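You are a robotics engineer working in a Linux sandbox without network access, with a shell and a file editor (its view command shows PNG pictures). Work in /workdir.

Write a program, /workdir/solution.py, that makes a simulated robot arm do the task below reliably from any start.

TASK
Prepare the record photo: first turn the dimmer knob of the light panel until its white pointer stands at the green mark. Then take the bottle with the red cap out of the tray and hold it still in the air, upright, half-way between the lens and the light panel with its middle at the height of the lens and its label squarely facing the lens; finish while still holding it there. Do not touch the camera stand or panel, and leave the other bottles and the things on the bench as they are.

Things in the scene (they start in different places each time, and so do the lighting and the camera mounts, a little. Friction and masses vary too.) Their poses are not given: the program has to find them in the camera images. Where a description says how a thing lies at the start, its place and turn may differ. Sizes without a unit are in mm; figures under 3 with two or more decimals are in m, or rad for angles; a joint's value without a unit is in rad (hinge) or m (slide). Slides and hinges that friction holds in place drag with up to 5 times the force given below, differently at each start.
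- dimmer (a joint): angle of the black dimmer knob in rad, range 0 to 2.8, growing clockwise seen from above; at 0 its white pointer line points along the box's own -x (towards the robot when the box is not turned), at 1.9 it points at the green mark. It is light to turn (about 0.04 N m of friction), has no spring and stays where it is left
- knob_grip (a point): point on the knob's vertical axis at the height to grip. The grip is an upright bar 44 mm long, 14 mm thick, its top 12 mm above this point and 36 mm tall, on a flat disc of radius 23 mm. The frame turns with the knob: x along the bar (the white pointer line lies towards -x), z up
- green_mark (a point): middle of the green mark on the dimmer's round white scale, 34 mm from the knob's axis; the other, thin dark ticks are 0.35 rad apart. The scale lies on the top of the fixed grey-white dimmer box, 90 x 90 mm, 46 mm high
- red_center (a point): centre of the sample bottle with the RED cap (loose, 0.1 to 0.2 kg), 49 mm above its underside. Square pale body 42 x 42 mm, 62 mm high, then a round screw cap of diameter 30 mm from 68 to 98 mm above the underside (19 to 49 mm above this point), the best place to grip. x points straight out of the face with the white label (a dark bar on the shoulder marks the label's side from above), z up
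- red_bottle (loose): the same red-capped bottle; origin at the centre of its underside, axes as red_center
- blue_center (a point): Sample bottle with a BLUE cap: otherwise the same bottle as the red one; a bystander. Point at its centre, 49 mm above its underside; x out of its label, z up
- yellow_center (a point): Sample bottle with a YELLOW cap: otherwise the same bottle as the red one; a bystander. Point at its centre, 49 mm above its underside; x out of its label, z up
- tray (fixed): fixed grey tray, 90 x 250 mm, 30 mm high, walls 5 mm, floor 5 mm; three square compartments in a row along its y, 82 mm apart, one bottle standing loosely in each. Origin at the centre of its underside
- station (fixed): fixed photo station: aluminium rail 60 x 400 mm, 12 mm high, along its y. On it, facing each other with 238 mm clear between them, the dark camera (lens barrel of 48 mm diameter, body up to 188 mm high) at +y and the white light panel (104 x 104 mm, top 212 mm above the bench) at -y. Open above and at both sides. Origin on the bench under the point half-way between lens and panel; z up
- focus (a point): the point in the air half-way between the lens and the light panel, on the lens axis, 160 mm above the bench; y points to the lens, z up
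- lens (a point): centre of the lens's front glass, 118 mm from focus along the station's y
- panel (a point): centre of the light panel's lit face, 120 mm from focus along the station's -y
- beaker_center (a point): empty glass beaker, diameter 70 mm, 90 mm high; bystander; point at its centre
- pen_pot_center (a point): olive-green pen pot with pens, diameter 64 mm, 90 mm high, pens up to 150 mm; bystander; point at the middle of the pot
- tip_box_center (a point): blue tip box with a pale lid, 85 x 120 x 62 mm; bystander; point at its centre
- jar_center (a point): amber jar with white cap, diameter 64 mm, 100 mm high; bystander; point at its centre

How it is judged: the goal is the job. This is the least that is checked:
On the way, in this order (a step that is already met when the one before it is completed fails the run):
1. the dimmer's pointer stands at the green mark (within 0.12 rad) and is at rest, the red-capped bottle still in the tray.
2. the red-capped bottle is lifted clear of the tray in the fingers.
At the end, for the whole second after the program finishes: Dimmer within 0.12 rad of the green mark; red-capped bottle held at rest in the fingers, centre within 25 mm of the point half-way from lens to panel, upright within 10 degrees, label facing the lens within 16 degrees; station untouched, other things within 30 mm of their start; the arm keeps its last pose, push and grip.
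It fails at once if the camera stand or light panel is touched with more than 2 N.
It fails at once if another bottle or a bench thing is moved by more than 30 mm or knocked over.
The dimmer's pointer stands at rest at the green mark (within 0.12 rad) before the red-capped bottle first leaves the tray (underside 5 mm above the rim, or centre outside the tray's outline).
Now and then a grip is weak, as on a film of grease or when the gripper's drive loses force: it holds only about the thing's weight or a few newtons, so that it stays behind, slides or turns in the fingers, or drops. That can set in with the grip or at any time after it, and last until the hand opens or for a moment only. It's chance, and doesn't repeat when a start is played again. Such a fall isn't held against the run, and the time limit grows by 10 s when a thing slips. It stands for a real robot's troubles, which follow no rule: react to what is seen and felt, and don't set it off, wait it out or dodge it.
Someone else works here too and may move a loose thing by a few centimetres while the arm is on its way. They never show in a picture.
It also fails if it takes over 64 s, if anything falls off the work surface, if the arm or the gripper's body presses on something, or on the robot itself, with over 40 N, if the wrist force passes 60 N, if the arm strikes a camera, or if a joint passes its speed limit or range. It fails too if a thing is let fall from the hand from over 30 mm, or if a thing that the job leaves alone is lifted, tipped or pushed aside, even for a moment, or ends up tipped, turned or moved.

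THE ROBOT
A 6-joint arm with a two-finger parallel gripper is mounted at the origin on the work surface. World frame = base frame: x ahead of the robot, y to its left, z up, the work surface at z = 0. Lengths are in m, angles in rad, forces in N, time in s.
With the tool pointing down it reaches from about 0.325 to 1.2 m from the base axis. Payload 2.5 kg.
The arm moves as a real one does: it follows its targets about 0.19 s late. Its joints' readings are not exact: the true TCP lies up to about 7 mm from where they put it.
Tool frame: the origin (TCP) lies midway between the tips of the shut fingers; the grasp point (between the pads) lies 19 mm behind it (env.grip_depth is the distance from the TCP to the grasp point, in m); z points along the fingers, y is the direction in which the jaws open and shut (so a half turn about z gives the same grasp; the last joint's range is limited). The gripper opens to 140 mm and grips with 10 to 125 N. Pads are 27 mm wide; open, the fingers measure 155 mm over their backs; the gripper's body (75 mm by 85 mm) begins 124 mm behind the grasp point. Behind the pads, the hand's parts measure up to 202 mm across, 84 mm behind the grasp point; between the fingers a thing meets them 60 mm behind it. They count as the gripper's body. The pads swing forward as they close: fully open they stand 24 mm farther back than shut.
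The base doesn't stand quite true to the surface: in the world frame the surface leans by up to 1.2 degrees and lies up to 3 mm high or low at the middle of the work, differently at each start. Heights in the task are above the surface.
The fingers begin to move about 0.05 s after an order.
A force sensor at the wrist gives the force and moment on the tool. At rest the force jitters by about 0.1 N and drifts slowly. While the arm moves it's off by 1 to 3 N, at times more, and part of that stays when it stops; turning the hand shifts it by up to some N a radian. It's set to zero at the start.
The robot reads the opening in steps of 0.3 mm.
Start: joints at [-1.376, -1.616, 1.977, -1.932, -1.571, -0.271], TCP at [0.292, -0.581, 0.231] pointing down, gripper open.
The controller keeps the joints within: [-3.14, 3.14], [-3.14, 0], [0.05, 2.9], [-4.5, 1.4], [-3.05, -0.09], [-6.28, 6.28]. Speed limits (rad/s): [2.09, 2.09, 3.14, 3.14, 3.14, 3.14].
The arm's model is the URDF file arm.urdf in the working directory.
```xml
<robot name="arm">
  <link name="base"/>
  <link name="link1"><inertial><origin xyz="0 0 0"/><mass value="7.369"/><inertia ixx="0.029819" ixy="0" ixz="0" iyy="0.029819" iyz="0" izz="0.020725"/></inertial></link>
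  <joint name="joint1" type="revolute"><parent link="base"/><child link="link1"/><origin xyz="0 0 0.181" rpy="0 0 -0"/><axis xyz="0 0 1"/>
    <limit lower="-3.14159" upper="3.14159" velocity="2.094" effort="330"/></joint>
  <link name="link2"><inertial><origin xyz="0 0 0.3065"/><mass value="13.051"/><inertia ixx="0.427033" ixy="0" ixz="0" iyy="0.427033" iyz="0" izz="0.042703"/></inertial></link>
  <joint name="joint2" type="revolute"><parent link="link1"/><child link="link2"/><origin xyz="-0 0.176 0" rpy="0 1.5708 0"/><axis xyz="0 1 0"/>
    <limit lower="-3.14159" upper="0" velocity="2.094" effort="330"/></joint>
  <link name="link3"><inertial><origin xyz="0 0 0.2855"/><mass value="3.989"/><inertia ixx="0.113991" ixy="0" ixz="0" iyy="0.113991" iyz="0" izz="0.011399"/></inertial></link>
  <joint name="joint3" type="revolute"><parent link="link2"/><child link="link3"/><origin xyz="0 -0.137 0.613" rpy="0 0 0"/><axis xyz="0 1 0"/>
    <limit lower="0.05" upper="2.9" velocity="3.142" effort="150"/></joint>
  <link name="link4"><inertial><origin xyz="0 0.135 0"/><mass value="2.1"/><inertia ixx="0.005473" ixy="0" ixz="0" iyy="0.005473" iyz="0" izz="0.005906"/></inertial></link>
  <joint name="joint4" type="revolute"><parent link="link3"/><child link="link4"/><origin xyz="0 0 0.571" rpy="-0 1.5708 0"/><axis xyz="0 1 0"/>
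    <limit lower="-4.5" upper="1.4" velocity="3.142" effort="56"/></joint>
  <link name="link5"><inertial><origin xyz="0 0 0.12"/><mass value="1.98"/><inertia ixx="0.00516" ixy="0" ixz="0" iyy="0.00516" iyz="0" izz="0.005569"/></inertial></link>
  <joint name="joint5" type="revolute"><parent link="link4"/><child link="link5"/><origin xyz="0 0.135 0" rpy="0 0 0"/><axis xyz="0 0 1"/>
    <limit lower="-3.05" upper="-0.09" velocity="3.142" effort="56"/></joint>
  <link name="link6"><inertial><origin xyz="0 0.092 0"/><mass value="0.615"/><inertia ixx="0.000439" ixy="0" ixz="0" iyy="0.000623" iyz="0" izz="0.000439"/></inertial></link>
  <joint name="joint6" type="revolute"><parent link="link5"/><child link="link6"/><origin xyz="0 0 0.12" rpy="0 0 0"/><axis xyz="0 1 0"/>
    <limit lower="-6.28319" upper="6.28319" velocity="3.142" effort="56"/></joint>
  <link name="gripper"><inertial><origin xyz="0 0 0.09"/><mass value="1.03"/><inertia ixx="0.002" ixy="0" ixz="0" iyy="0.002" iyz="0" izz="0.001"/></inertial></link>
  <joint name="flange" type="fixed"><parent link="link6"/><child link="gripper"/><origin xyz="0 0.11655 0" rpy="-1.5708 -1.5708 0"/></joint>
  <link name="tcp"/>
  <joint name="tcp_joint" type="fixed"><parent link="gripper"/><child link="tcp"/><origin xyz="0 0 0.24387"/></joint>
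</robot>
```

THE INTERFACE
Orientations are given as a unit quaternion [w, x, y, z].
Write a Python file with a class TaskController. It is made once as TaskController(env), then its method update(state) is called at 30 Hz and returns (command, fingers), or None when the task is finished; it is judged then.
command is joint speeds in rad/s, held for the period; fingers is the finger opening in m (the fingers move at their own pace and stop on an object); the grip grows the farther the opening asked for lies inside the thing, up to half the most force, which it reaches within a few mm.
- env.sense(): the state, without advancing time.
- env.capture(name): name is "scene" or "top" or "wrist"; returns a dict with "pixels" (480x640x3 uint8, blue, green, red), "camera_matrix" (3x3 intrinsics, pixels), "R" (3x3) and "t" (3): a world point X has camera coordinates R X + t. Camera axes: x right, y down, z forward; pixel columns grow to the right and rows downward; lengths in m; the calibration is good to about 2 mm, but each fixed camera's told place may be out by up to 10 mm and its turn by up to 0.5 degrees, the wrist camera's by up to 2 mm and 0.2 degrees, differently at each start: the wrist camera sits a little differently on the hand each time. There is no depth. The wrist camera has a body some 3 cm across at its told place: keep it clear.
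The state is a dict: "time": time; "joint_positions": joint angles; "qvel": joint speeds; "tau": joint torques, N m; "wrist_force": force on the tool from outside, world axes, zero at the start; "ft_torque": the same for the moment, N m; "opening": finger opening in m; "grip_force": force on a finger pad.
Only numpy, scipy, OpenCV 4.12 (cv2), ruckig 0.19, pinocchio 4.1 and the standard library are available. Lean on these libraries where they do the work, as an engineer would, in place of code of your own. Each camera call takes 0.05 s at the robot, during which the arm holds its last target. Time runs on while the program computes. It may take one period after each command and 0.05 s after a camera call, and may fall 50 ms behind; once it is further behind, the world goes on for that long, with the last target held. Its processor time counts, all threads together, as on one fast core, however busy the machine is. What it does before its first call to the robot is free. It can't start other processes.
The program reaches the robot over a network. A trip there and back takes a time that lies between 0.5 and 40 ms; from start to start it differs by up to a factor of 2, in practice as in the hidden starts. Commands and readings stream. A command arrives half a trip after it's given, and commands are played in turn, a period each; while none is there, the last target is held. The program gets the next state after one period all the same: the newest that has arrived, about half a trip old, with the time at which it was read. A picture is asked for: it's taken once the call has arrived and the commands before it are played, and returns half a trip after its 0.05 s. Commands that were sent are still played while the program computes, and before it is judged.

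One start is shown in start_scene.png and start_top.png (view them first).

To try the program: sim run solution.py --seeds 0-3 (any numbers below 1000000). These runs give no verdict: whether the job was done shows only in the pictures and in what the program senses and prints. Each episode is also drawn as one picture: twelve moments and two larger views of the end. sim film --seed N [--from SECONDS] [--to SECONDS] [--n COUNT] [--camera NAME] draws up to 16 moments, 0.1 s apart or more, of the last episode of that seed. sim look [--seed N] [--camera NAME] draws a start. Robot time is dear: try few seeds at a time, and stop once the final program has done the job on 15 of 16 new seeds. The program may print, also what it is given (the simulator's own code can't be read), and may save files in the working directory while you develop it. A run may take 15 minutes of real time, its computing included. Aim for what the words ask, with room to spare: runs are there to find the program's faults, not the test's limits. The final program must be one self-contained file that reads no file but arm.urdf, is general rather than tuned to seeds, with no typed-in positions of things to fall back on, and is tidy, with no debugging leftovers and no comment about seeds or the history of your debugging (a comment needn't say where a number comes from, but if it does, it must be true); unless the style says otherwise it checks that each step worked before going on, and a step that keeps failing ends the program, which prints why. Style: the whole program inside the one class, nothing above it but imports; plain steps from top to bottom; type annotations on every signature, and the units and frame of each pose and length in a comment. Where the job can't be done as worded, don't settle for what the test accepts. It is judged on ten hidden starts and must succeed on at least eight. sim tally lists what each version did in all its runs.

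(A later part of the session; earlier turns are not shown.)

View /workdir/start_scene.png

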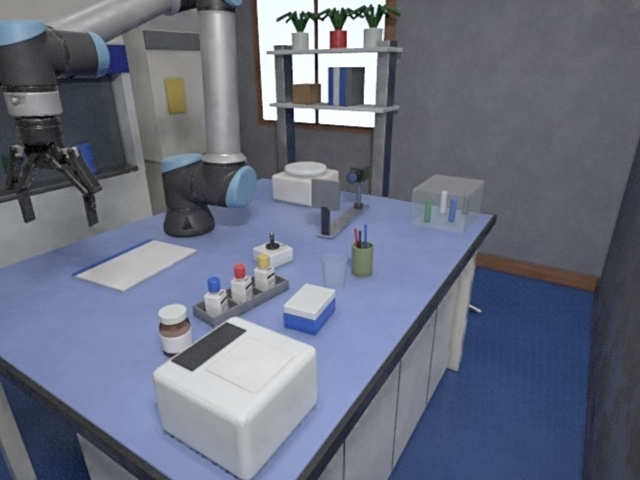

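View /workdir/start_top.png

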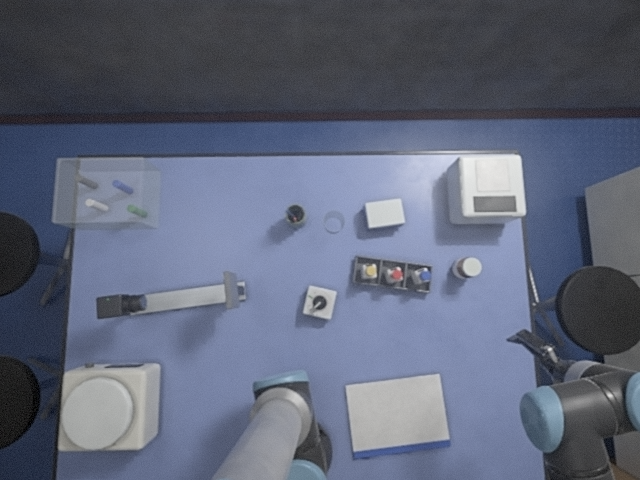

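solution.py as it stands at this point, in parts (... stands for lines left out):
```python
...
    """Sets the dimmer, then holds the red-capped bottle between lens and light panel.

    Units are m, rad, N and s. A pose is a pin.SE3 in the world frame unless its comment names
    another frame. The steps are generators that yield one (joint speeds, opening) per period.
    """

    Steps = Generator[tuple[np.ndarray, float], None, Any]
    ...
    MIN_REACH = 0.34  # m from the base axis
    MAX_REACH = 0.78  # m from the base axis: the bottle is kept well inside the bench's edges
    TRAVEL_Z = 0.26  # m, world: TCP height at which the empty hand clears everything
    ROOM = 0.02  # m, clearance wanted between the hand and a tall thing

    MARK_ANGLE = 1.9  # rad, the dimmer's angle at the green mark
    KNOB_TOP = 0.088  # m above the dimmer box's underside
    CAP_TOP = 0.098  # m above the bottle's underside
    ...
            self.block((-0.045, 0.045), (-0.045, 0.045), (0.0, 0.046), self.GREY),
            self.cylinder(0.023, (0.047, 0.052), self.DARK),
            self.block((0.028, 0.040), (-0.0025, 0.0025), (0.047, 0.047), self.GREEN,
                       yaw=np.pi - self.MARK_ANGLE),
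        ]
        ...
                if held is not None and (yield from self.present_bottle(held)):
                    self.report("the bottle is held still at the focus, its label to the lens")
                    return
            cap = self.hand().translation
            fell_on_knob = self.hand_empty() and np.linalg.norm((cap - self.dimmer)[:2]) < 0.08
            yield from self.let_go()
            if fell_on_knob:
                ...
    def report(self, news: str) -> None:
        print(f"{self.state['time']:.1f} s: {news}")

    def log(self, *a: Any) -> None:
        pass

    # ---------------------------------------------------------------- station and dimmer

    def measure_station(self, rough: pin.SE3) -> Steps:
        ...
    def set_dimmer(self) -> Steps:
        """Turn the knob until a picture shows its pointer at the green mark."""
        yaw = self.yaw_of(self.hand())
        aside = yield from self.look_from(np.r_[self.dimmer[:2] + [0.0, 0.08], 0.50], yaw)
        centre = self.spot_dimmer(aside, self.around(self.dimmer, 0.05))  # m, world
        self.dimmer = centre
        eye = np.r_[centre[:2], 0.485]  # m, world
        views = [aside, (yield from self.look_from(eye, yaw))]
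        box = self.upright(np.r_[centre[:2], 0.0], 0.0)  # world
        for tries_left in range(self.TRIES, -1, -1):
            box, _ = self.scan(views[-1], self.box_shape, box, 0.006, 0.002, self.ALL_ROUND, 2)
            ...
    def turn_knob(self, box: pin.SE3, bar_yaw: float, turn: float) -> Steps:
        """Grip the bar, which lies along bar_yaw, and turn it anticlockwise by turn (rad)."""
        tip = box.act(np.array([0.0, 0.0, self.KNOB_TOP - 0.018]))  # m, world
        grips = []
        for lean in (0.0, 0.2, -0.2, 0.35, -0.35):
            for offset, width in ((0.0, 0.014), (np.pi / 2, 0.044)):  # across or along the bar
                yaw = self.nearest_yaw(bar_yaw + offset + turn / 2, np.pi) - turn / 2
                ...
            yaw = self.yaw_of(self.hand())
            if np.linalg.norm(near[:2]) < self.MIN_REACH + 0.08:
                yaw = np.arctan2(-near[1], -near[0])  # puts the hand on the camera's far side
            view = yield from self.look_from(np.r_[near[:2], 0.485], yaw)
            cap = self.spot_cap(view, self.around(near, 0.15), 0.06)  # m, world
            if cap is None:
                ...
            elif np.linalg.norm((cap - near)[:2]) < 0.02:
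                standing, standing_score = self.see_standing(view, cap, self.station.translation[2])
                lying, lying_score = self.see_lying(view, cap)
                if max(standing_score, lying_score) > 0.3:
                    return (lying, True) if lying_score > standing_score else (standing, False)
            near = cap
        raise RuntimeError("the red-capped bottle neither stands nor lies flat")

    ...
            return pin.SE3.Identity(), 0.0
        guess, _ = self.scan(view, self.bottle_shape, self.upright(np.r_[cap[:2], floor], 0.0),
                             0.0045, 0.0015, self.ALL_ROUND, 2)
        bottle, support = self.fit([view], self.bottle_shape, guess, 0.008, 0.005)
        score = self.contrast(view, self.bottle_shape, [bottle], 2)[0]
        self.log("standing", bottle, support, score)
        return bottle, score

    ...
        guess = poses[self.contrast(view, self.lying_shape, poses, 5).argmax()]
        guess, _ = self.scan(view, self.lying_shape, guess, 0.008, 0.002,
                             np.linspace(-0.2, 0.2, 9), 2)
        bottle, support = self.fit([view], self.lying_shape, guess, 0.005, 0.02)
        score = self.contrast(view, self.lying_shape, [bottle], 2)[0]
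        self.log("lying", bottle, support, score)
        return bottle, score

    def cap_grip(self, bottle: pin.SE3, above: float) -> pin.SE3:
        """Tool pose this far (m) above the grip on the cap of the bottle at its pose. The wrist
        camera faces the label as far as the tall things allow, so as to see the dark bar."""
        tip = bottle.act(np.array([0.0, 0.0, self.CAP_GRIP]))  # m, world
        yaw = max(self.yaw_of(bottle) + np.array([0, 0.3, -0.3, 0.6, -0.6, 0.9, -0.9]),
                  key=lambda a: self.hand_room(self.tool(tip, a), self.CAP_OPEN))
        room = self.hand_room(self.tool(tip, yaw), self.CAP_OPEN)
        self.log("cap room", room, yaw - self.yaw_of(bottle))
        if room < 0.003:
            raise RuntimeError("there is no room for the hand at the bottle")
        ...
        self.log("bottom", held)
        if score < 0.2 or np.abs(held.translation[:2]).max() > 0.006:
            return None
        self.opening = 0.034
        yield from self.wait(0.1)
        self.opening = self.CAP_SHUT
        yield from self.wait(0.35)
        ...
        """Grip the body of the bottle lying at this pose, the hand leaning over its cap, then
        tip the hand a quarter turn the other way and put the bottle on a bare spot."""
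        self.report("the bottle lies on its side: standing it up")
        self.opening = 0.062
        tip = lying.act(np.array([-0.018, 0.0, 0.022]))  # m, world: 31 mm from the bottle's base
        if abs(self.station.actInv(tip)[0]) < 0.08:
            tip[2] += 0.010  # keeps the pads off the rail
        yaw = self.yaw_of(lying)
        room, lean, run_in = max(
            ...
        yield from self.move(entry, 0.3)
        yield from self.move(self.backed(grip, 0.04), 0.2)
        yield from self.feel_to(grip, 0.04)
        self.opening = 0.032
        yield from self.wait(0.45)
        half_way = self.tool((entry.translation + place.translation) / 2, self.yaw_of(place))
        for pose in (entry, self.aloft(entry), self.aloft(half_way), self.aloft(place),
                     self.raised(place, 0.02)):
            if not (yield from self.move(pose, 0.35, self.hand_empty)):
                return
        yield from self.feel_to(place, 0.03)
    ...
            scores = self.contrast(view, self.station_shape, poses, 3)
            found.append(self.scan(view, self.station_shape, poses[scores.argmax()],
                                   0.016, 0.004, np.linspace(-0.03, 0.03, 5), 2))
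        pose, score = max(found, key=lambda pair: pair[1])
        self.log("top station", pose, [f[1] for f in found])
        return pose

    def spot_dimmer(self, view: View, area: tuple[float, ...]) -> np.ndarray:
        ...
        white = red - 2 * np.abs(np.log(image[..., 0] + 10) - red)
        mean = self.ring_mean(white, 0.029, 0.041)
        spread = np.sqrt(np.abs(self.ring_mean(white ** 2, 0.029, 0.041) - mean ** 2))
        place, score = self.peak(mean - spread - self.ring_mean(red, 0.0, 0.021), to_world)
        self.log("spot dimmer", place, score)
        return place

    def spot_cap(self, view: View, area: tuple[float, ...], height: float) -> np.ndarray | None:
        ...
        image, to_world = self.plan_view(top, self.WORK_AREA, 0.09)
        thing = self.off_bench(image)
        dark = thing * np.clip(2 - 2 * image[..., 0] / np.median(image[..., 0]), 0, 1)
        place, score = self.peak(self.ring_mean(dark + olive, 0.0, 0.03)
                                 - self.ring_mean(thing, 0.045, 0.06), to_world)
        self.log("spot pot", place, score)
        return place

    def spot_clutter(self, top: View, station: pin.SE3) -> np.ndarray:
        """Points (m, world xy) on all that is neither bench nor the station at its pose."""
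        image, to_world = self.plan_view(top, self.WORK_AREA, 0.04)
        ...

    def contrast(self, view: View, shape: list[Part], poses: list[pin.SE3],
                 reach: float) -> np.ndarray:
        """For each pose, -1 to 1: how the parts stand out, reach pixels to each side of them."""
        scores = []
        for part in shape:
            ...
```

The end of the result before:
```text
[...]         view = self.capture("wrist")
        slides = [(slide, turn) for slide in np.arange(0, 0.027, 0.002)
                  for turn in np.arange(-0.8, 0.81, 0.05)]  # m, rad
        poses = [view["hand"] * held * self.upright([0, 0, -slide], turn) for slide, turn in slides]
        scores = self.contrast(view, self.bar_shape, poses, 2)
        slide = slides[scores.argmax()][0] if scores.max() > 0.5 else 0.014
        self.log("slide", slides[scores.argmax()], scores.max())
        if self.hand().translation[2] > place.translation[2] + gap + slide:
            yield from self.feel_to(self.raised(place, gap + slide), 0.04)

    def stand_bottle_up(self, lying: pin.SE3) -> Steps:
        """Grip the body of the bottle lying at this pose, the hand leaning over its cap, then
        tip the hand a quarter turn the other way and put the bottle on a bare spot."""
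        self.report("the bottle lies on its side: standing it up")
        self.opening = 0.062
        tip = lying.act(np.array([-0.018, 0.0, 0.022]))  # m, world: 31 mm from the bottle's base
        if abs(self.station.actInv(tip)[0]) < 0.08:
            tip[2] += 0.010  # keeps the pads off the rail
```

```bash
cd /workdir; python - <<'E'
exec(open('ed.py').read())
rep('''                if max(standing_score, lying_score) > 0.3:
                    return (lying, True) if lying_score > standing_score else (standing, False)
''','''                if lying_score > max(standing_score, 0.1) + 0.25:
                    return lying, True
                if standing_score > 0.3:
                    return standing, False
''')
rep('''        centre = self.spot_dimmer(aside, self.around(self.dimmer, 0.05))  # m, world
        self.dimmer = centre
        eye = np.r_[centre[:2], 0.485]  # m, world
''','''        self.dimmer = self.spot_dimmer(aside, self.around(self.dimmer, 0.05))
        eye = np.r_[self.dimmer[:2], self.EYE_Z]  # m, world
''')
rep("np.r_[centre[:2], 0.0], 0.0)  # world","np.r_[self.dimmer[:2], 0.0], 0.0)  # world")
rep("        aside = yield from self.look_from(np.r_[self.dimmer[:2] + [0.0, 0.08], 0.50], yaw)","        eye = np.r_[self.dimmer[:2] + [0.0, 0.08], self.EYE_Z]  # m, world; a second view gives depth\n        aside = yield from self.look_from(eye, yaw)")
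rep("np.r_[near[:2], 0.485]","np.r_[near[:2], self.EYE_Z]")
rep("    ROOM = ","    EYE_Z = 0.485  # m, world: the wrist camera's height when the TCP is at about TRAVEL_Z\n    ROOM = ")
rep("    MARK_ANGLE","    LEAST_ROOM = 0.003  # m, clearance below which a grip is not tried\n\n    MARK_ANGLE")
s=s.replace("tall thing\n\n    LEAST_ROOM","tall thing\n    LEAST_ROOM").replace("< 0.003:","< self.LEAST_ROOM:")
open('with_logs.py','w').write(s)
rep('''    def log(self, *a: Any) -> None:
        pass

''','')
s=''.join(l for l in s.splitlines(True) if 'self.log(' not in l)
rep("        pose, score = max(found, key=lambda pair: pair[1])\n        return pose\n","        return max(found, key=lambda pair: pair[1])[0]\n")
rep("        place, score = self.peak(mean - spread - self.ring_mean(red, 0.0, 0.021), to_world)\n        return place\n","        return self.peak(mean - spread - self.ring_mean(red, 0.0, 0.021), to_world)[0]\n")
between("        place, score = self.peak(self.ring_mean(dark + olive","    def spot_clutter",'''        scores = self.ring_mean(dark + olive, 0.0, 0.03) - self.ring_mean(thing, 0.045, 0.06)
        return self.peak(scores, to_world)[0]

''')
rep("bottle, support = self.fit([view], self.bottle_shape","bottle, _ = self.fit([view], self.bottle_shape")
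rep("bottle, support = self.fit([view], self.lying_shape","bottle, _ = self.fit([view], self.lying_shape")
rep('''        score = self.contrast(view, self.bottle_shape, [bottle], 2)[0]
        return bottle, score''','''        return bottle, self.contrast(view, self.bottle_shape, [bottle], 2)[0]''')
rep('''        score = self.contrast(view, self.lying_shape, [bottle], 2)[0]
        return bottle, score''','''        return bottle, self.contrast(view, self.lying_shape, [bottle], 2)[0]''')
rep('''        """For each pose, -1 to 1: how the parts stand out, reach pixels to each side of them."""''','''        """For each pose, -1 to 1: how the parts stand out, reach pixels to each side of their
        outlines. The weaker of the first two parts counts for half, so both must show."""''')
rep('''    another frame. The steps are generators that yield one (joint speeds, opening) per period.
''','''    another frame. The steps are generators that yield one (joint speeds, opening) per period;
    job() lists them. A step that keeps failing raises RuntimeError, which ends the program.
''')
rep("            cap = self.hand().translation\n","            cap = self.hand().translation  # m, world: the bottle is somewhere near\n")
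rep("        grips = []\n","        grips = []  # clearance (m), yaw and lean (rad), width gripped (m)\n")
rep("        room = self.hand_room(self.tool(tip, yaw), self.CAP_OPEN)\n        if room <","        if self.hand_room(self.tool(tip, yaw), self.CAP_OPEN) <")
rep('''        self.opening = 0.034
''','''        self.opening = 0.034  # m, just off the cap
''')
rep("        self.opening = 0.062\n","        self.opening = 0.062  # m, 20 mm wider than the body\n")
rep("        self.opening = 0.032\n","        self.opening = 0.032  # m, a firm grip on the body\n")
rep("tip[2] += 0.010  # keeps","tip[2] += 0.010  # m, keeps")
rep("        half_way = self.tool((entry.translation + place.translation) / 2, self.yaw_of(place))\n","        middle = (entry.translation + place.translation) / 2  # m, world\n        half_way = self.tool(middle, self.yaw_of(place))  # world\n")
rep('''        yield from self.wait(0.45)
''','''        yield from self.wait(0.45)
        if self.hand_empty():
            yield from self.move(entry, 0.2)
            return
''')
save()
E
sed -n '372,$p' solution.py; awk 'length>100' solution.py; wc -l solution.py
```

```text
        # The bench is too hard to feel for, so a picture tells how far the bottle has slid.
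        view = self.capture("wrist")
        slides = [(slide, turn) for slide in np.arange(0, 0.027, 0.002)
                  for turn in np.arange(-0.8, 0.81, 0.05)]  # m, rad
        poses = [view["hand"] * held * self.upright([0, 0, -slide], turn) for slide, turn in slides]
        scores = self.contrast(view, self.bar_shape, poses, 2)
        slide = slides[scores.argmax()][0] if scores.max() > 0.5 else 0.014
        if self.hand().translation[2] > place.translation[2] + gap + slide:
            yield from self.feel_to(self.raised(place, gap + slide), 0.04)

    def stand_bottle_up(self, lying: pin.SE3) -> Steps:
        """Grip the body of the bottle lying at this pose, the hand leaning over its cap, then
        tip the hand a quarter turn the other way and put the bottle on a bare spot."""
        self.report("the bottle lies on its side: standing it up")
        self.opening = 0.062  # m, 20 mm wider than the body
        tip = lying.act(np.array([-0.018, 0.0, 0.022]))  # m, world: 31 mm from the bottle's base
        if abs(self.station.actInv(tip)[0]) < 0.08:
            tip[2] += 0.010  # m, keeps the pads off the rail
        yaw = self.yaw_of(lying)
        room, lean, run_in = max(
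            ((self.leaning_room(self.tool(tip, yaw, lean), run_in), lean, run_in)
             for lean in (0.75, 0.95, 0.5, 0.25) for run_in in (0.05, 0.13)), key=lambda c: c[0])
        grip = self.tool(tip, yaw, lean)  # world
        places = [self.tool(spot + [0, 0, 0.031 + 0.015], yaw + turn, lean - np.pi / 2)
                  for spot in self.bare_spots(tip, 0.07)[:96:12]
                  for turn in (0, 1, -1, 2, -2, 3)]  # world; lets go 15 mm above the bench
        place = max(places, key=lambda pose: self.leaning_room(pose, 0.0))
        if min(room, self.leaning_room(place, 0.0)) < self.LEAST_ROOM:
            raise RuntimeError("there is no room for the hand to stand the bottle up")

        entry = self.backed(grip, run_in)  # world
        yield from self.move(self.aloft(entry))
        yield from self.move(entry, 0.3)
        yield from self.move(self.backed(grip, 0.04), 0.2)
        yield from self.feel_to(grip, 0.04)
        self.opening = 0.032  # m, a firm grip on the body
        yield from self.wait(0.45)
        if self.hand_empty():
            yield from self.move(entry, 0.2)
            return
        middle = (entry.translation + place.translation) / 2  # m, world
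        half_way = self.tool(middle, self.yaw_of(place))  # world
        for pose in (entry, self.aloft(entry), self.aloft(half_way), self.aloft(place),
                     self.raised(place, 0.02)):
            if not (yield from self.move(pose, 0.35, self.hand_empty)):
                return
        yield from self.feel_to(place, 0.03)

    def let_go(self) -> Steps:
        """Open the fingers a little wider than what they hold and rise."""
        self.opening = max(self.CAP_OPEN, self.state["opening"] + 0.018)
        yield from self.wait(0.4)
        yield from self.rise()

    # ---------------------------------------------------------------- clearance

    def route(self, goal: pin.SE3) -> list[pin.SE3]:
        """Three tool poses that take the hanging bottle up, round the tall things and to above
        the tool pose goal. It stays low, yet passes over the other bottles."""
        start = self.hand()
        height = self.station.translation[2] + self.CAP_GRIP + 0.135  # m, world
        first, last = np.r_[start.translation[:2], height], np.r_[goal.translation[:2], height]
        grid = np.mgrid[-0.3:0.31:0.025, -0.3:0.31:0.025, 0:1].reshape(3, -1).T
        vias = (first + last) / 2 + grid  # m, world
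        share = np.linspace(0.04, 1, 25)[:, None, None]
        paths = np.concatenate([first + share * (vias - first), last + share * (vias - last)])
        rooms = self.room(paths - [0, 0, self.CAP_GRIP]) - 0.03  # m, round the bottle
        room = rooms.min(axis=0)
        # Should the bottle drop, it had better not land on the knob or beside a tall thing.
        to_knob = np.linalg.norm((paths - self.dimmer)[..., :2], axis=2)
        risk = (np.maximum(0.08 - to_knob, 0) + np.maximum(0.08 - rooms, 0)).mean(axis=0)
        reach = np.linalg.norm(vias[:, :2], axis=1)
        outward, onward = (np.linalg.norm(vias - end, axis=1) for end in (first, last))
        cost = (outward + onward + 10 * risk + 100 * np.maximum(0.03 - room, 0)
                + 10 * ((reach < self.MIN_REACH) | (reach > self.MAX_REACH)))
        best = cost.argmin()
        if room[best] < 0.005:
            raise RuntimeError("there is no free way to carry the bottle")
        yaw = self.yaw_of(start) + (self.wrap(self.yaw_of(goal) - self.yaw_of(start))
                                    * outward[best] / (outward[best] + onward[best] + 1e-6))
        return [pin.SE3(start.rotation, first), self.tool(vias[best], yaw),
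                pin.SE3(goal.rotation, last)]

    def bare_spots(self, near: np.ndarray, radius: float) -> np.ndarray:
        """Spots of the bench (m, world) bare for radius (m) all round, the nearest first."""
        grid = np.mgrid[-0.3:0.31:0.02, -0.3:0.31:0.02, 0:1].reshape(3, -1).T
        spots = np.r_[near[:2], self.station.translation[2]] + grid
        x0, x1, y0, y1 = self.WORK_AREA
        x, y, _ = ((spots - self.station.translation) @ self.station.rotation).T  # station frame
        reach = np.linalg.norm(spots, axis=1)
        bare = (np.all((spots[:, :2] > [x0 + radius, y0 + radius])
                       & (spots[:, :2] < [x1 - radius, y1 - radius]), axis=1)
                & (reach > self.MIN_REACH + 0.03) & (reach < self.MAX_REACH)
                & ((np.abs(x) > 0.03 + radius) | (y < -0.15 - radius))
                & (self.clutter.query(spots[:, :2])[0] > radius) & (self.room(spots) > 0.08))
        if not bare.any():
            raise RuntimeError("there is no bare spot on the bench for the bottle")
        return spots[bare][np.linalg.norm(grid[bare], axis=1).argsort()]

    def room(self, points: np.ndarray, from_above: bool = True) -> np.ndarray:
        """Distance (m) from points (m, world) to the nearest tall thing: panel, camera, pens.
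        For what comes from above, the space under the panel counts as taken."""
        local = (points - self.station.translation) @ self.station.rotation  # m, station frame
        gaps = []
        for low, high in (([-0.052, -0.138, 0.0 if from_above else 0.106], [0.052, -0.120, 0.212]),
                          ([-0.018, -0.142, 0.0], [0.018, -0.118, 0.110]),
                          ([-0.032, 0.118, 0.0], [0.032, 0.245, 0.190])):
            outside = np.maximum(np.maximum(low - local, local - high), 0)
            gaps.append(np.linalg.norm(outside, axis=-1))
        beside = np.linalg.norm(points[..., :2] - self.pen_pot[:2], axis=-1) - 0.042
        gaps.append(np.hypot(np.maximum(beside, 0), np.maximum(points[..., 2] - 0.152, 0)))
        return np.min(gaps, axis=0)

    def hand_room(self, pose: pin.SE3, opening: float, from_above: bool = True) -> float:
        """Clearance (m, ROOM at most) of the hand at the tool pose, open by opening (m)."""
        points = np.concatenate(self.hand_pieces(opening, 9))  # m, tool frame
        points = points @ pose.rotation.T + pose.translation  # m, world
        return min(float(self.room(points, from_above).min()), self.ROOM)

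    def leaning_room(self, pose: pin.SE3, run_in: float) -> float:
        """Clearance (m, ROOM at most) of hand, wrist camera and wrist at a leaning tool pose
        that is reached from above and, for the last run_in (m), along the fingers."""
        ways = [self.backed(pose, back) for back in np.linspace(0.0, run_in, 5 if run_in else 1)]
        rooms = [self.hand_room(way, self.opening, way is ways[-1]) for way in ways]
        for way in (ways[-1], pose):
            try:
                self.solve(self.aloft(way), self.joints)
                self.forward(self.solve(way, self.joints))
            except RuntimeError:
                return -1.0
            balls = np.array([self.arm_data.oMi[joint].translation for joint in (4, 5, 6)]
                             + [self.backed(way, 0.27).translation,
                                way.act(self.mount.translation)])  # m, world
            radii = np.array([0.075, 0.075, 0.075, 0.055, 0.02])  # m
            rooms.append((np.minimum(self.room(balls), balls[:, 2] - 0.08) - radii).min())
            shoulder, elbow = (self.arm_data.oMi[joint].translation for joint in (2, 3))  # world
            own = np.vstack([np.linspace(shoulder, elbow, 12), [[0, 0, 0.05], [0, 0, 0.18]]])
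            rooms.append((np.linalg.norm(own[:, None] - balls, axis=2) - 0.11 - radii).min())
        # Low things are known only roughly, so they lower the figure without ruling a pose out.
        points = np.concatenate(self.hand_pieces(self.opening, 4)[2:]) @ pose.rotation.T
        points += pose.translation  # m, world
        low = np.hypot(self.clutter.query(points[:, :2])[0], np.maximum(points[:, 2] - 0.1, 0))
        return min(*rooms, 0.005 + low.min() / 2)

    @staticmethod
    def hand_pieces(opening: float, samples: int) -> list[np.ndarray]:
        """Points (m, tool frame) that fill the two pads, the two linkages and the body."""
        gap = opening / 2
        u, v, w = np.mgrid[0:1:samples * 1j, 0:1:samples * 1j, 0:1:samples * 1j].reshape(3, -1)
        pieces = []
        # Half thickness, then (inner y, outer y, z) at the piece's front and at its back.
        for half, front, back in ((0.014, (gap, gap + 0.008, 0.0), (gap, gap + 0.014, -0.07)),
                                  (0.018, (gap, gap + 0.033, -0.065), (0.005, 0.068, -0.17)),
                                  (0.038, (0.0, 0.043, -0.143), (0.0, 0.043, -0.244))):
            inner, outer, z = np.outer(front, 1 - w) + np.outer(back, w)
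            for side in (-1, 1):
                pieces.append(np.c_[half * (2 * u - 1), side * (inner + v * (outer - inner)), z])
        return pieces

    # ---------------------------------------------------------------- rough search in pictures

    def spot_station(self, view: View) -> pin.SE3:
        """The station's pose, tried at every turn about the darkest patches of a picture."""
        image, to_world = self.plan_view(view, self.WORK_AREA, 0.188)
        blue = np.log(image[..., 0] + 10)
        darkness = self.ring_mean(blue, 0.05, 0.07) - self.ring_mean(blue, 0.0, 0.03)
        found = []
        for _ in range(8):
            body, _ = self.peak(darkness, to_world)  # m, world: perhaps the camera's body
            cv2.circle(darkness, cv2.minMaxLoc(darkness)[3], 40, -10.0, -1)
            poses = [self.upright(np.r_[body[:2], 0.0], yaw) * self.upright([0, -along, 0], 0.0)
                     for yaw in np.arange(0, 2 * np.pi, 0.03) for along in (0.16, 0.18, 0.2)]
            scores = self.contrast(view, self.station_shape, poses, 3)
            found.append(self.scan(view, self.station_shape, poses[scores.argmax()],
                                   0.016, 0.004, np.linspace(-0.03, 0.03, 5), 2))
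        return max(found, key=lambda pair: pair[1])[0]

    def spot_dimmer(self, view: View, area: tuple[float, ...]) -> np.ndarray:
        """Place (m, world) of a black disc that is white all round."""
        image, to_world = self.plan_view(view, area, 0.052)
        red = np.log(image[..., 2] + 10)
        white = red - 2 * np.abs(np.log(image[..., 0] + 10) - red)
        mean = self.ring_mean(white, 0.029, 0.041)
        spread = np.sqrt(np.abs(self.ring_mean(white ** 2, 0.029, 0.041) - mean ** 2))
        return self.peak(mean - spread - self.ring_mean(red, 0.0, 0.021), to_world)[0]

    def spot_cap(self, view: View, area: tuple[float, ...], height: float) -> np.ndarray | None:
        """Place (m, world) of the red cap, taken to be at height (m, world), if it shows."""
        image, to_world = self.plan_view(view, area, height)
        blue, green, red = np.moveaxis(image, 2, 0)
        redness = (red - np.maximum(blue, green) - np.maximum(green - blue, 0)) / (red + 30)
        place, score = self.peak(self.ring_mean(np.maximum(redness, 0), 0.0, 0.015), to_world)
        return place if score > view["least_red"] else None

    def spot_pen_pot(self, top: View, scene: View) -> np.ndarray:
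        """Place (m, world) of what is a lone dark disc from above and olive from the side."""
        blue, green, red = np.moveaxis(self.plan_view(scene, self.WORK_AREA, 0.04)[0], 2, 0)
        olive = np.clip(6 * (green - blue) / (green + 10), 0, 1) * (green > red)
        image, to_world = self.plan_view(top, self.WORK_AREA, 0.09)
        thing = self.off_bench(image)
        dark = thing * np.clip(2 - 2 * image[..., 0] / np.median(image[..., 0]), 0, 1)
        scores = self.ring_mean(dark + olive, 0.0, 0.03) - self.ring_mean(thing, 0.045, 0.06)
        return self.peak(scores, to_world)[0]

    def spot_clutter(self, top: View, station: pin.SE3) -> np.ndarray:
        """Points (m, world xy) on all that is neither bench nor the station at its pose."""
        image, to_world = self.plan_view(top, self.WORK_AREA, 0.04)
        detail = np.abs(image - cv2.GaussianBlur(image, (0, 0), 4)).max(axis=2)  # finds glass too
        rows, columns = np.nonzero(((self.off_bench(image) > 0.9) | (detail > 8))[::2, ::2])
        points = np.c_[2 * columns, 2 * rows, np.ones(len(rows))] @ to_world.T  # m, world
        x, y, _ = ((points - station.translation) @ station.rotation).T  # m, station frame
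        return points[(np.abs(x) > 0.08) | (y < -0.165) | (y > 0.35), :2]

    @staticmethod
    def off_bench(image: np.ndarray) -> np.ndarray:
        """0 where a picture is as blue as the bench, up to 1 where it is not blue at all."""
        return np.clip(1.2 - 4 * (image[..., 0] - image[..., 2]) / (image[..., 0] + 10), 0, 1)

    @staticmethod
    def plan_view(view: View, area: tuple[float, ...], z: float) -> tuple[np.ndarray, np.ndarray]:
        """The level plane at z over area (m, world) at 2 mm a pixel, and its map to the world."""
        x0, x1, y0, y1 = area
        to_world = np.array([[0.002, 0, x0], [0, 0.002, y0], [0, 0, z], [0, 0, 1]])
        size = (round((x1 - x0) / 0.002), round((y1 - y0) / 0.002))
        image = cv2.warpPerspective(view["image"], view["projection"] @ to_world, size,
                                    flags=cv2.INTER_LINEAR | cv2.WARP_INVERSE_MAP,
                                    borderValue=(128, 128, 128))
        return image, to_world[:3]

    @staticmethod
    def ring_mean(image: np.ndarray, inner: float, outer: float) -> np.ndarray:
        """Mean of a plan view over a ring, radii in m, about each of its pixels."""
        size = int(outer / 0.002)
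        radius = 0.002 * np.hypot(*np.mgrid[-size:size + 1, -size:size + 1])
        ring = (radius >= inner) & (radius <= outer)
        return cv2.filter2D(image, -1, ring / ring.sum())
< truncated lines 237-277 >
...)[:2, :2]
        return self.prism(rim @ turn.T, normals @ turn.T, z, colour)

    @staticmethod
    def project(view: View, points: np.ndarray) -> np.ndarray:
        """Pixels of points (m, world)."""
        rays = points @ view["projection"][:, :3].T + view["projection"][:, 3]
        return rays[..., :2] / rays[..., 2:]

    def silhouette(self, view: View, part: Part, poses: list[pin.SE3]) -> tuple[np.ndarray, ...]:
        """For each pose: the part's outline (m, world), its pixels, their outward directions,
        and which of them are in the picture and not behind a finger."""
        frames = np.array([pose.homogeneous for pose in poses])
        turns, origins = frames[:, :3, :3].transpose(0, 2, 1), frames[:, None, :3, 3]
        normals = part["normals"] @ turns
        points = np.c_[part["rim"], np.full(len(part["rim"]), part["z"][1])] @ turns + origins
        wall_shows = ((view["eye"] - points) * normals).sum(axis=2, keepdims=True) > 0
        points = points - wall_shows * (part["z"][1] - part["z"][0]) * turns[:, None, 2]
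        pixels = self.project(view, points)
        outward = self.project(view, points + 0.001 * normals) - pixels
        outward /= np.linalg.norm(outward, axis=2, keepdims=True)
        return points, pixels, outward, self.sample(view["clear"], pixels) > 0.99

    @staticmethod
    def sample(image: np.ndarray, pixels: np.ndarray) -> np.ndarray:
        return cv2.remap(image, pixels.astype(np.float32), None, cv2.INTER_LINEAR)

    def contrast(self, view: View, shape: list[Part], poses: list[pin.SE3],
                 reach: float) -> np.ndarray:
        """For each pose, -1 to 1: how the parts stand out, reach pixels to each side of their
        outlines. The weaker of the first two parts counts for half, so both must show."""
        scores = []
        for part in shape:
            _, pixels, outward, seen = self.silhouette(view, part, poses)
            step = (self.sample(view["image"], pixels - reach * outward)
                    - self.sample(view["image"], pixels + reach * outward)) @ part["colour"]
            scores.append((np.tanh(step / 30) * seen).mean(axis=1))
        return (np.mean(scores, axis=0) + np.min(scores[:2], axis=0)) / 2

    def scan(self, view: View, shape: list[Part], pose: pin.SE3, span: float, step: float,
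             turns: np.ndarray, reach: float) -> tuple[pin.SE3, float]:
        """Best of the poses shifted by up to span, in steps (m), and turned by turns (rad)."""
        shifts = np.arange(-span, span + step / 2, step)
        poses = [pin.SE3(rotation, pose.translation + [dx, dy, 0.0])
                 for rotation in [pose.rotation @ pin.exp3(np.array([0, 0, a])) for a in turns]
                 for dx in shifts for dy in shifts]
        scores = self.contrast(view, shape, poses, reach)
        return poses[scores.argmax()], float(scores.max())

    def fit(self, views: list[View], shape: list[Part], guess: pin.SE3, height_play: float,
            tilt_play: float) -> tuple[pin.SE3, list[float]]:
        """Lay the shape's outline on the pictures' edges, starting at the pose guess, whose
        height (m) and tilt (rad) are good to about the given play. Returns the pose and, for
        each part, the share of its outline that lies on an edge."""
        play = np.array([0.05, 0.05, height_play, tilt_play, tilt_play, 0.5])

        def pose_at(change: np.ndarray) -> pin.SE3:
            return guess * pin.SE3(pin.exp3(change[3:] * play[3:]), change[:3] * play[:3])

        def misses(change: np.ndarray, matches: list[tuple], scale: float) -> np.ndarray:
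            pose = pose_at(change)
            errors = [((self.project(view, local @ pose.rotation.T + pose.translation) - edge)
                       * outward).sum(axis=1) for view, local, edge, outward in matches]
            # The arctangent keeps an edge that is many times scale (pixels) off from pulling.
            return np.r_[scale * np.arctan(np.concatenate(errors) / scale), 2 * change]

        change = np.zeros(6)
        for window in (8, 4, 3):  # pixels
            pose = pose_at(change)
            matches = []
            for view in views:
                edges = [self.edges(view, part, pose, window) for part in shape]
                points, pixels, outward, offsets = map(np.concatenate, zip(*edges))
                good = np.isfinite(offsets)
                matches.append((view, (points[good] - pose.translation) @ pose.rotation,
                                (pixels + offsets[:, None] * outward)[good], outward[good]))
            change = least_squares(misses, change, max_nfev=12, args=(matches, window / 3)).x
        pose = pose_at(change)
        offsets = [np.concatenate([self.edges(view, part, pose, 3)[3] for view in views])
                   for part in shape]
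        return pose, [float(np.sum(np.abs(o) < 1.5) / max(len(o), 10)) for o in offsets]

    def edges(self, view: View, part: Part, pose: pin.SE3, window: int) -> tuple[np.ndarray, ...]:
        """The part's outline in view (m, world), its pixels, their outward directions, and how
        far along these the sharpest edge within window lies (pixels, nan if there is none)."""
        points, pixels, outward, seen = (a[0] for a in self.silhouette(view, part, [pose]))
        along = np.arange(-window - 1, window + 1.1, 0.25)
        lines = pixels[:, None] + along[:, None] * outward[:, None]
        profile = self.sample(view["image"], lines) @ part["colour"]
        fall = profile[:, :-8] - profile[:, 8:]
        offsets = np.where(fall.max(axis=1) > 10, along[4:-4][fall.argmax(axis=1)], np.nan)
        return points[seen], pixels[seen], outward[seen], offsets[seen]

    # ---------------------------------------------------------------- cameras

    def capture(self, name: str) -> View:
        """A picture with the camera's place "eye" (m, world) and the mask "clear" of what the
        fingers leave free. A wrist picture also has "hand", the tool pose at that moment."""
        shot = self.env.capture(name)
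        camera = pin.SE3(shot["R"], shot["t"]).inverse()  # world
        view = {"image": cv2.GaussianBlur(shot["pixels"].astype(np.float32), (0, 0), 0.7),
                "projection": shot["camera_matrix"] @ np.c_[shot["R"], shot["t"]],
                "eye": camera.translation,
                "least_red": 0.2 if name == "wrist" else 0.08,  # the cap is pale from afar
                "clear": np.ones(shot["pixels"].shape[:2], np.float32)}
        if name == "wrist":
            view["hand"] = camera * self.mount.inverse()
            for piece in self.hand_pieces(self.state["opening"], 2)[:4]:
                corners = self.project(view, np.array([view["hand"].act(p) for p in piece]))
                hull = cv2.convexHull(corners.astype(np.int32))
                cv2.fillConvexPoly(view["clear"], hull, 0.0)
                cv2.polylines(view["clear"], [hull], True, 0.0, 9)
        return view

    def look(self) -> Steps:
        """Return a wrist picture taken once the arm has come to rest."""
        yield from self.settle()
        return self.capture("wrist")

    def look_from(self, eye: np.ndarray, yaw: float) -> Steps:
        """Return a wrist picture taken from eye (m, world), the tool pointing down at yaw."""
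        offset = self.tool(np.zeros(3), yaw).act(self.mount.translation)  # m, world
        yield from self.move(self.tool(eye - offset, yaw))
        return (yield from self.look())

    # ---------------------------------------------------------------- motion

    def move(self, goal: pin.SE3, speed: float = 0.5,
             stop: Callable[[], bool] | None = None) -> Steps:
        """Take the tool straight to the pose goal at up to speed (m/s) and return True, or
        return False as soon as stop() holds."""
        start = self.hand()
        shift = goal.translation - start.translation  # m, world
        turn = pin.log3(goal.rotation @ start.rotation.T)  # rad, world
        if abs(self.joints[5] - turn[2]) > 5.3 and abs(turn[2]) > 0.9 * np.linalg.norm(turn):
            turn *= 1 - 2 * np.pi / np.linalg.norm(turn)  # the other way spares the last joint

        def pose_at(share: float) -> pin.SE3:
            return pin.SE3(pin.exp3(turn * share) @ start.rotation,
                           start.translation + shift * share)

        path = [self.joints]
        for share in np.linspace(0, 1, 21)[1:]:
            path.append(self.solve(pose_at(share), path[-1]))
        joint_time = 20 * (np.abs(np.diff(path, axis=0)) / self.arm.velocityLimit).max() / 0.6
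        duration = max(np.linalg.norm(shift) / speed, joint_time)  # s, at full speed
        for share in self.profile(duration, 3.0 if speed > 0.1 else 6.0):
            if stop is not None and stop():
                return False
            yield self.command(pose_at(share))
        return True

    def feel_to(self, goal: pin.SE3, speed: float) -> Steps:
        """Creep to the tool pose goal at speed (m/s) and return True, or stay where the hand
        meets something and return False."""
        yield from self.wait(0.2)
        rest_force = np.array(self.state["wrist_force"])  # N, world

        def touching() -> bool:
            return bool(np.linalg.norm(self.state["wrist_force"] - rest_force) > 5)

        if (yield from self.move(goal, speed, touching)) and (yield from self.settle(touching)):
            return True
        # The target runs ahead of the arm: take it back to where the arm is.
        yield self.command(self.forward(np.array(self.state["joint_positions"])))
        yield from self.settle()
        return False

    def settle(self, stop: Callable[[], bool] | None = None) -> Steps:
        """Wait for the arm to reach its target and return True, or False as soon as stop()."""
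        for _ in range(20):
            if stop is not None and stop():
                return False
            if np.abs(self.state["joint_positions"] - self.joints).max() < 0.001:
                break
            yield np.zeros(6), self.opening
        return True

    def rise(self) -> Steps:
        """Take the hand straight up to the travel height."""
        if self.hand().translation[2] < self.TRAVEL_Z:
            yield from self.move(self.aloft(self.hand()), 0.35)
            yield from self.wait(0.1)

    def wait(self, seconds: float) -> Steps:
        for _ in range(round(seconds / self.PERIOD)):
            yield np.zeros(6), self.opening

    def give_way(self, pose: pin.SE3, rest_force: np.ndarray) -> pin.SE3:
        """The tool pose, shifted one period's worth along the level push on the hand."""
        push = (self.state["wrist_force"] - rest_force) * [1, 1, 0]  # N, world
        push -= np.clip(push, -1.5, 1.5)
        return pin.SE3(pose.rotation,
                       pose.translation + np.clip(4e-4 * push, -0.006, 0.006) * self.PERIOD)

    def profile(self, duration: float, briskness: float) -> np.ndarray:
        """Share of a path done at each period, for a path that takes duration (s) at full
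        speed, reached in about 1 / briskness (s)."""
        length = max(duration, 1e-4)
        request, trajectory = ruckig.InputParameter(1), ruckig.Trajectory(1)
        request.target_position = [length]
        request.max_velocity = [1.0]
        request.max_acceleration = [briskness]
        request.max_jerk = [8 * briskness]
        ruckig.Ruckig(1).calculate(request, trajectory)
        times = np.linspace(0, trajectory.duration, int(trajectory.duration / self.PERIOD) + 2)
        return np.array([trajectory.at_time(t)[0][0] for t in times[1:]]) / length

    def command(self, pose: pin.SE3) -> tuple[np.ndarray, float]:
        """The command that takes the target to the tool pose in one period."""
        before, self.joints = self.joints, self.solve(pose, self.joints)
        return (self.joints - before) / self.PERIOD, float(self.opening)

    def solve(self, pose: pin.SE3, joints: np.ndarray) -> np.ndarray:
        """Joint angles near joints that give the tool pose."""
        for _ in range(20):
            error = pin.log6(self.forward(joints).actInv(pose)).vector
            if np.linalg.norm(error) < 1e-6:
                if np.all((joints > self.arm.lowerPositionLimit + 0.03)
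                          & (joints < self.arm.upperPositionLimit - 0.03)):
                    return joints
                break
            jacobian = pin.computeFrameJacobian(self.arm, self.arm_data, joints, self.tcp)
            step = np.linalg.solve(jacobian, error)
            joints = joints + step / max(1.0, np.abs(step).max() / 0.4)
        raise RuntimeError(f"the arm cannot reach {np.round(pose.translation, 3)}")

    def forward(self, joints: np.ndarray) -> pin.SE3:
        """The tool pose at these joint angles."""
        pin.framesForwardKinematics(self.arm, self.arm_data, joints)
        return self.arm_data.oMf[self.tcp].copy()

    def hand(self) -> pin.SE3:
        """The tool pose of the present target."""
        return self.forward(self.joints)

    # ---------------------------------------------------------------- poses and angles

    def tool(self, tip: np.ndarray, yaw: float, lean: float = 0.0) -> pin.SE3:
        """Tool pose with the TCP at tip (m, world), pointing down with its x at yaw, then
        leant about the jaws' axis so that the wrist moves towards that x."""
        return pin.SE3(pin.rpy.rpyToMatrix(0.0, lean, yaw) @ self.DOWN, np.array(tip, float))

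    @staticmethod
    def raised(pose: pin.SE3, height: float) -> pin.SE3:
        """The pose moved up by height (m)."""
        return pin.SE3(pose.rotation, pose.translation + [0.0, 0.0, height])

    def aloft(self, pose: pin.SE3) -> pin.SE3:
        """The tool pose moved up or down to the travel height."""
        return self.raised(pose, self.TRAVEL_Z - pose.translation[2])

    @staticmethod
    def backed(pose: pin.SE3, distance: float) -> pin.SE3:
        """The tool pose drawn back along the fingers by distance (m)."""
        return pin.SE3(pose.rotation, pose.act(np.array([0.0, 0.0, -distance])))

    @staticmethod
    def upright(origin: np.ndarray, yaw: float) -> pin.SE3:
        """Pose at origin (m), turned by yaw about z."""
        return pin.SE3(pin.rpy.rpyToMatrix(0.0, 0.0, yaw), np.array(origin, float))

    @staticmethod
    def yaw_of(pose: pin.SE3) -> float:
        """Direction (rad) of the pose's x seen from above."""
        return float(np.arctan2(pose.rotation[1, 0], pose.rotation[0, 0]))

    def nearest_yaw(self, yaw: float, period: float) -> float:
        """The yaw, give or take whole periods (rad), that is nearest to the hand's."""
        return yaw + period * round((self.yaw_of(self.hand()) - yaw) / period)

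    @staticmethod
    def wrap(angle: float) -> float:
        return (angle + np.pi) % (2 * np.pi) - np.pi
        eye = np.r_[self.dimmer[:2] + [0.0, 0.08], self.EYE_Z]  # m, world; a second view gives depth
921 solution.py
```

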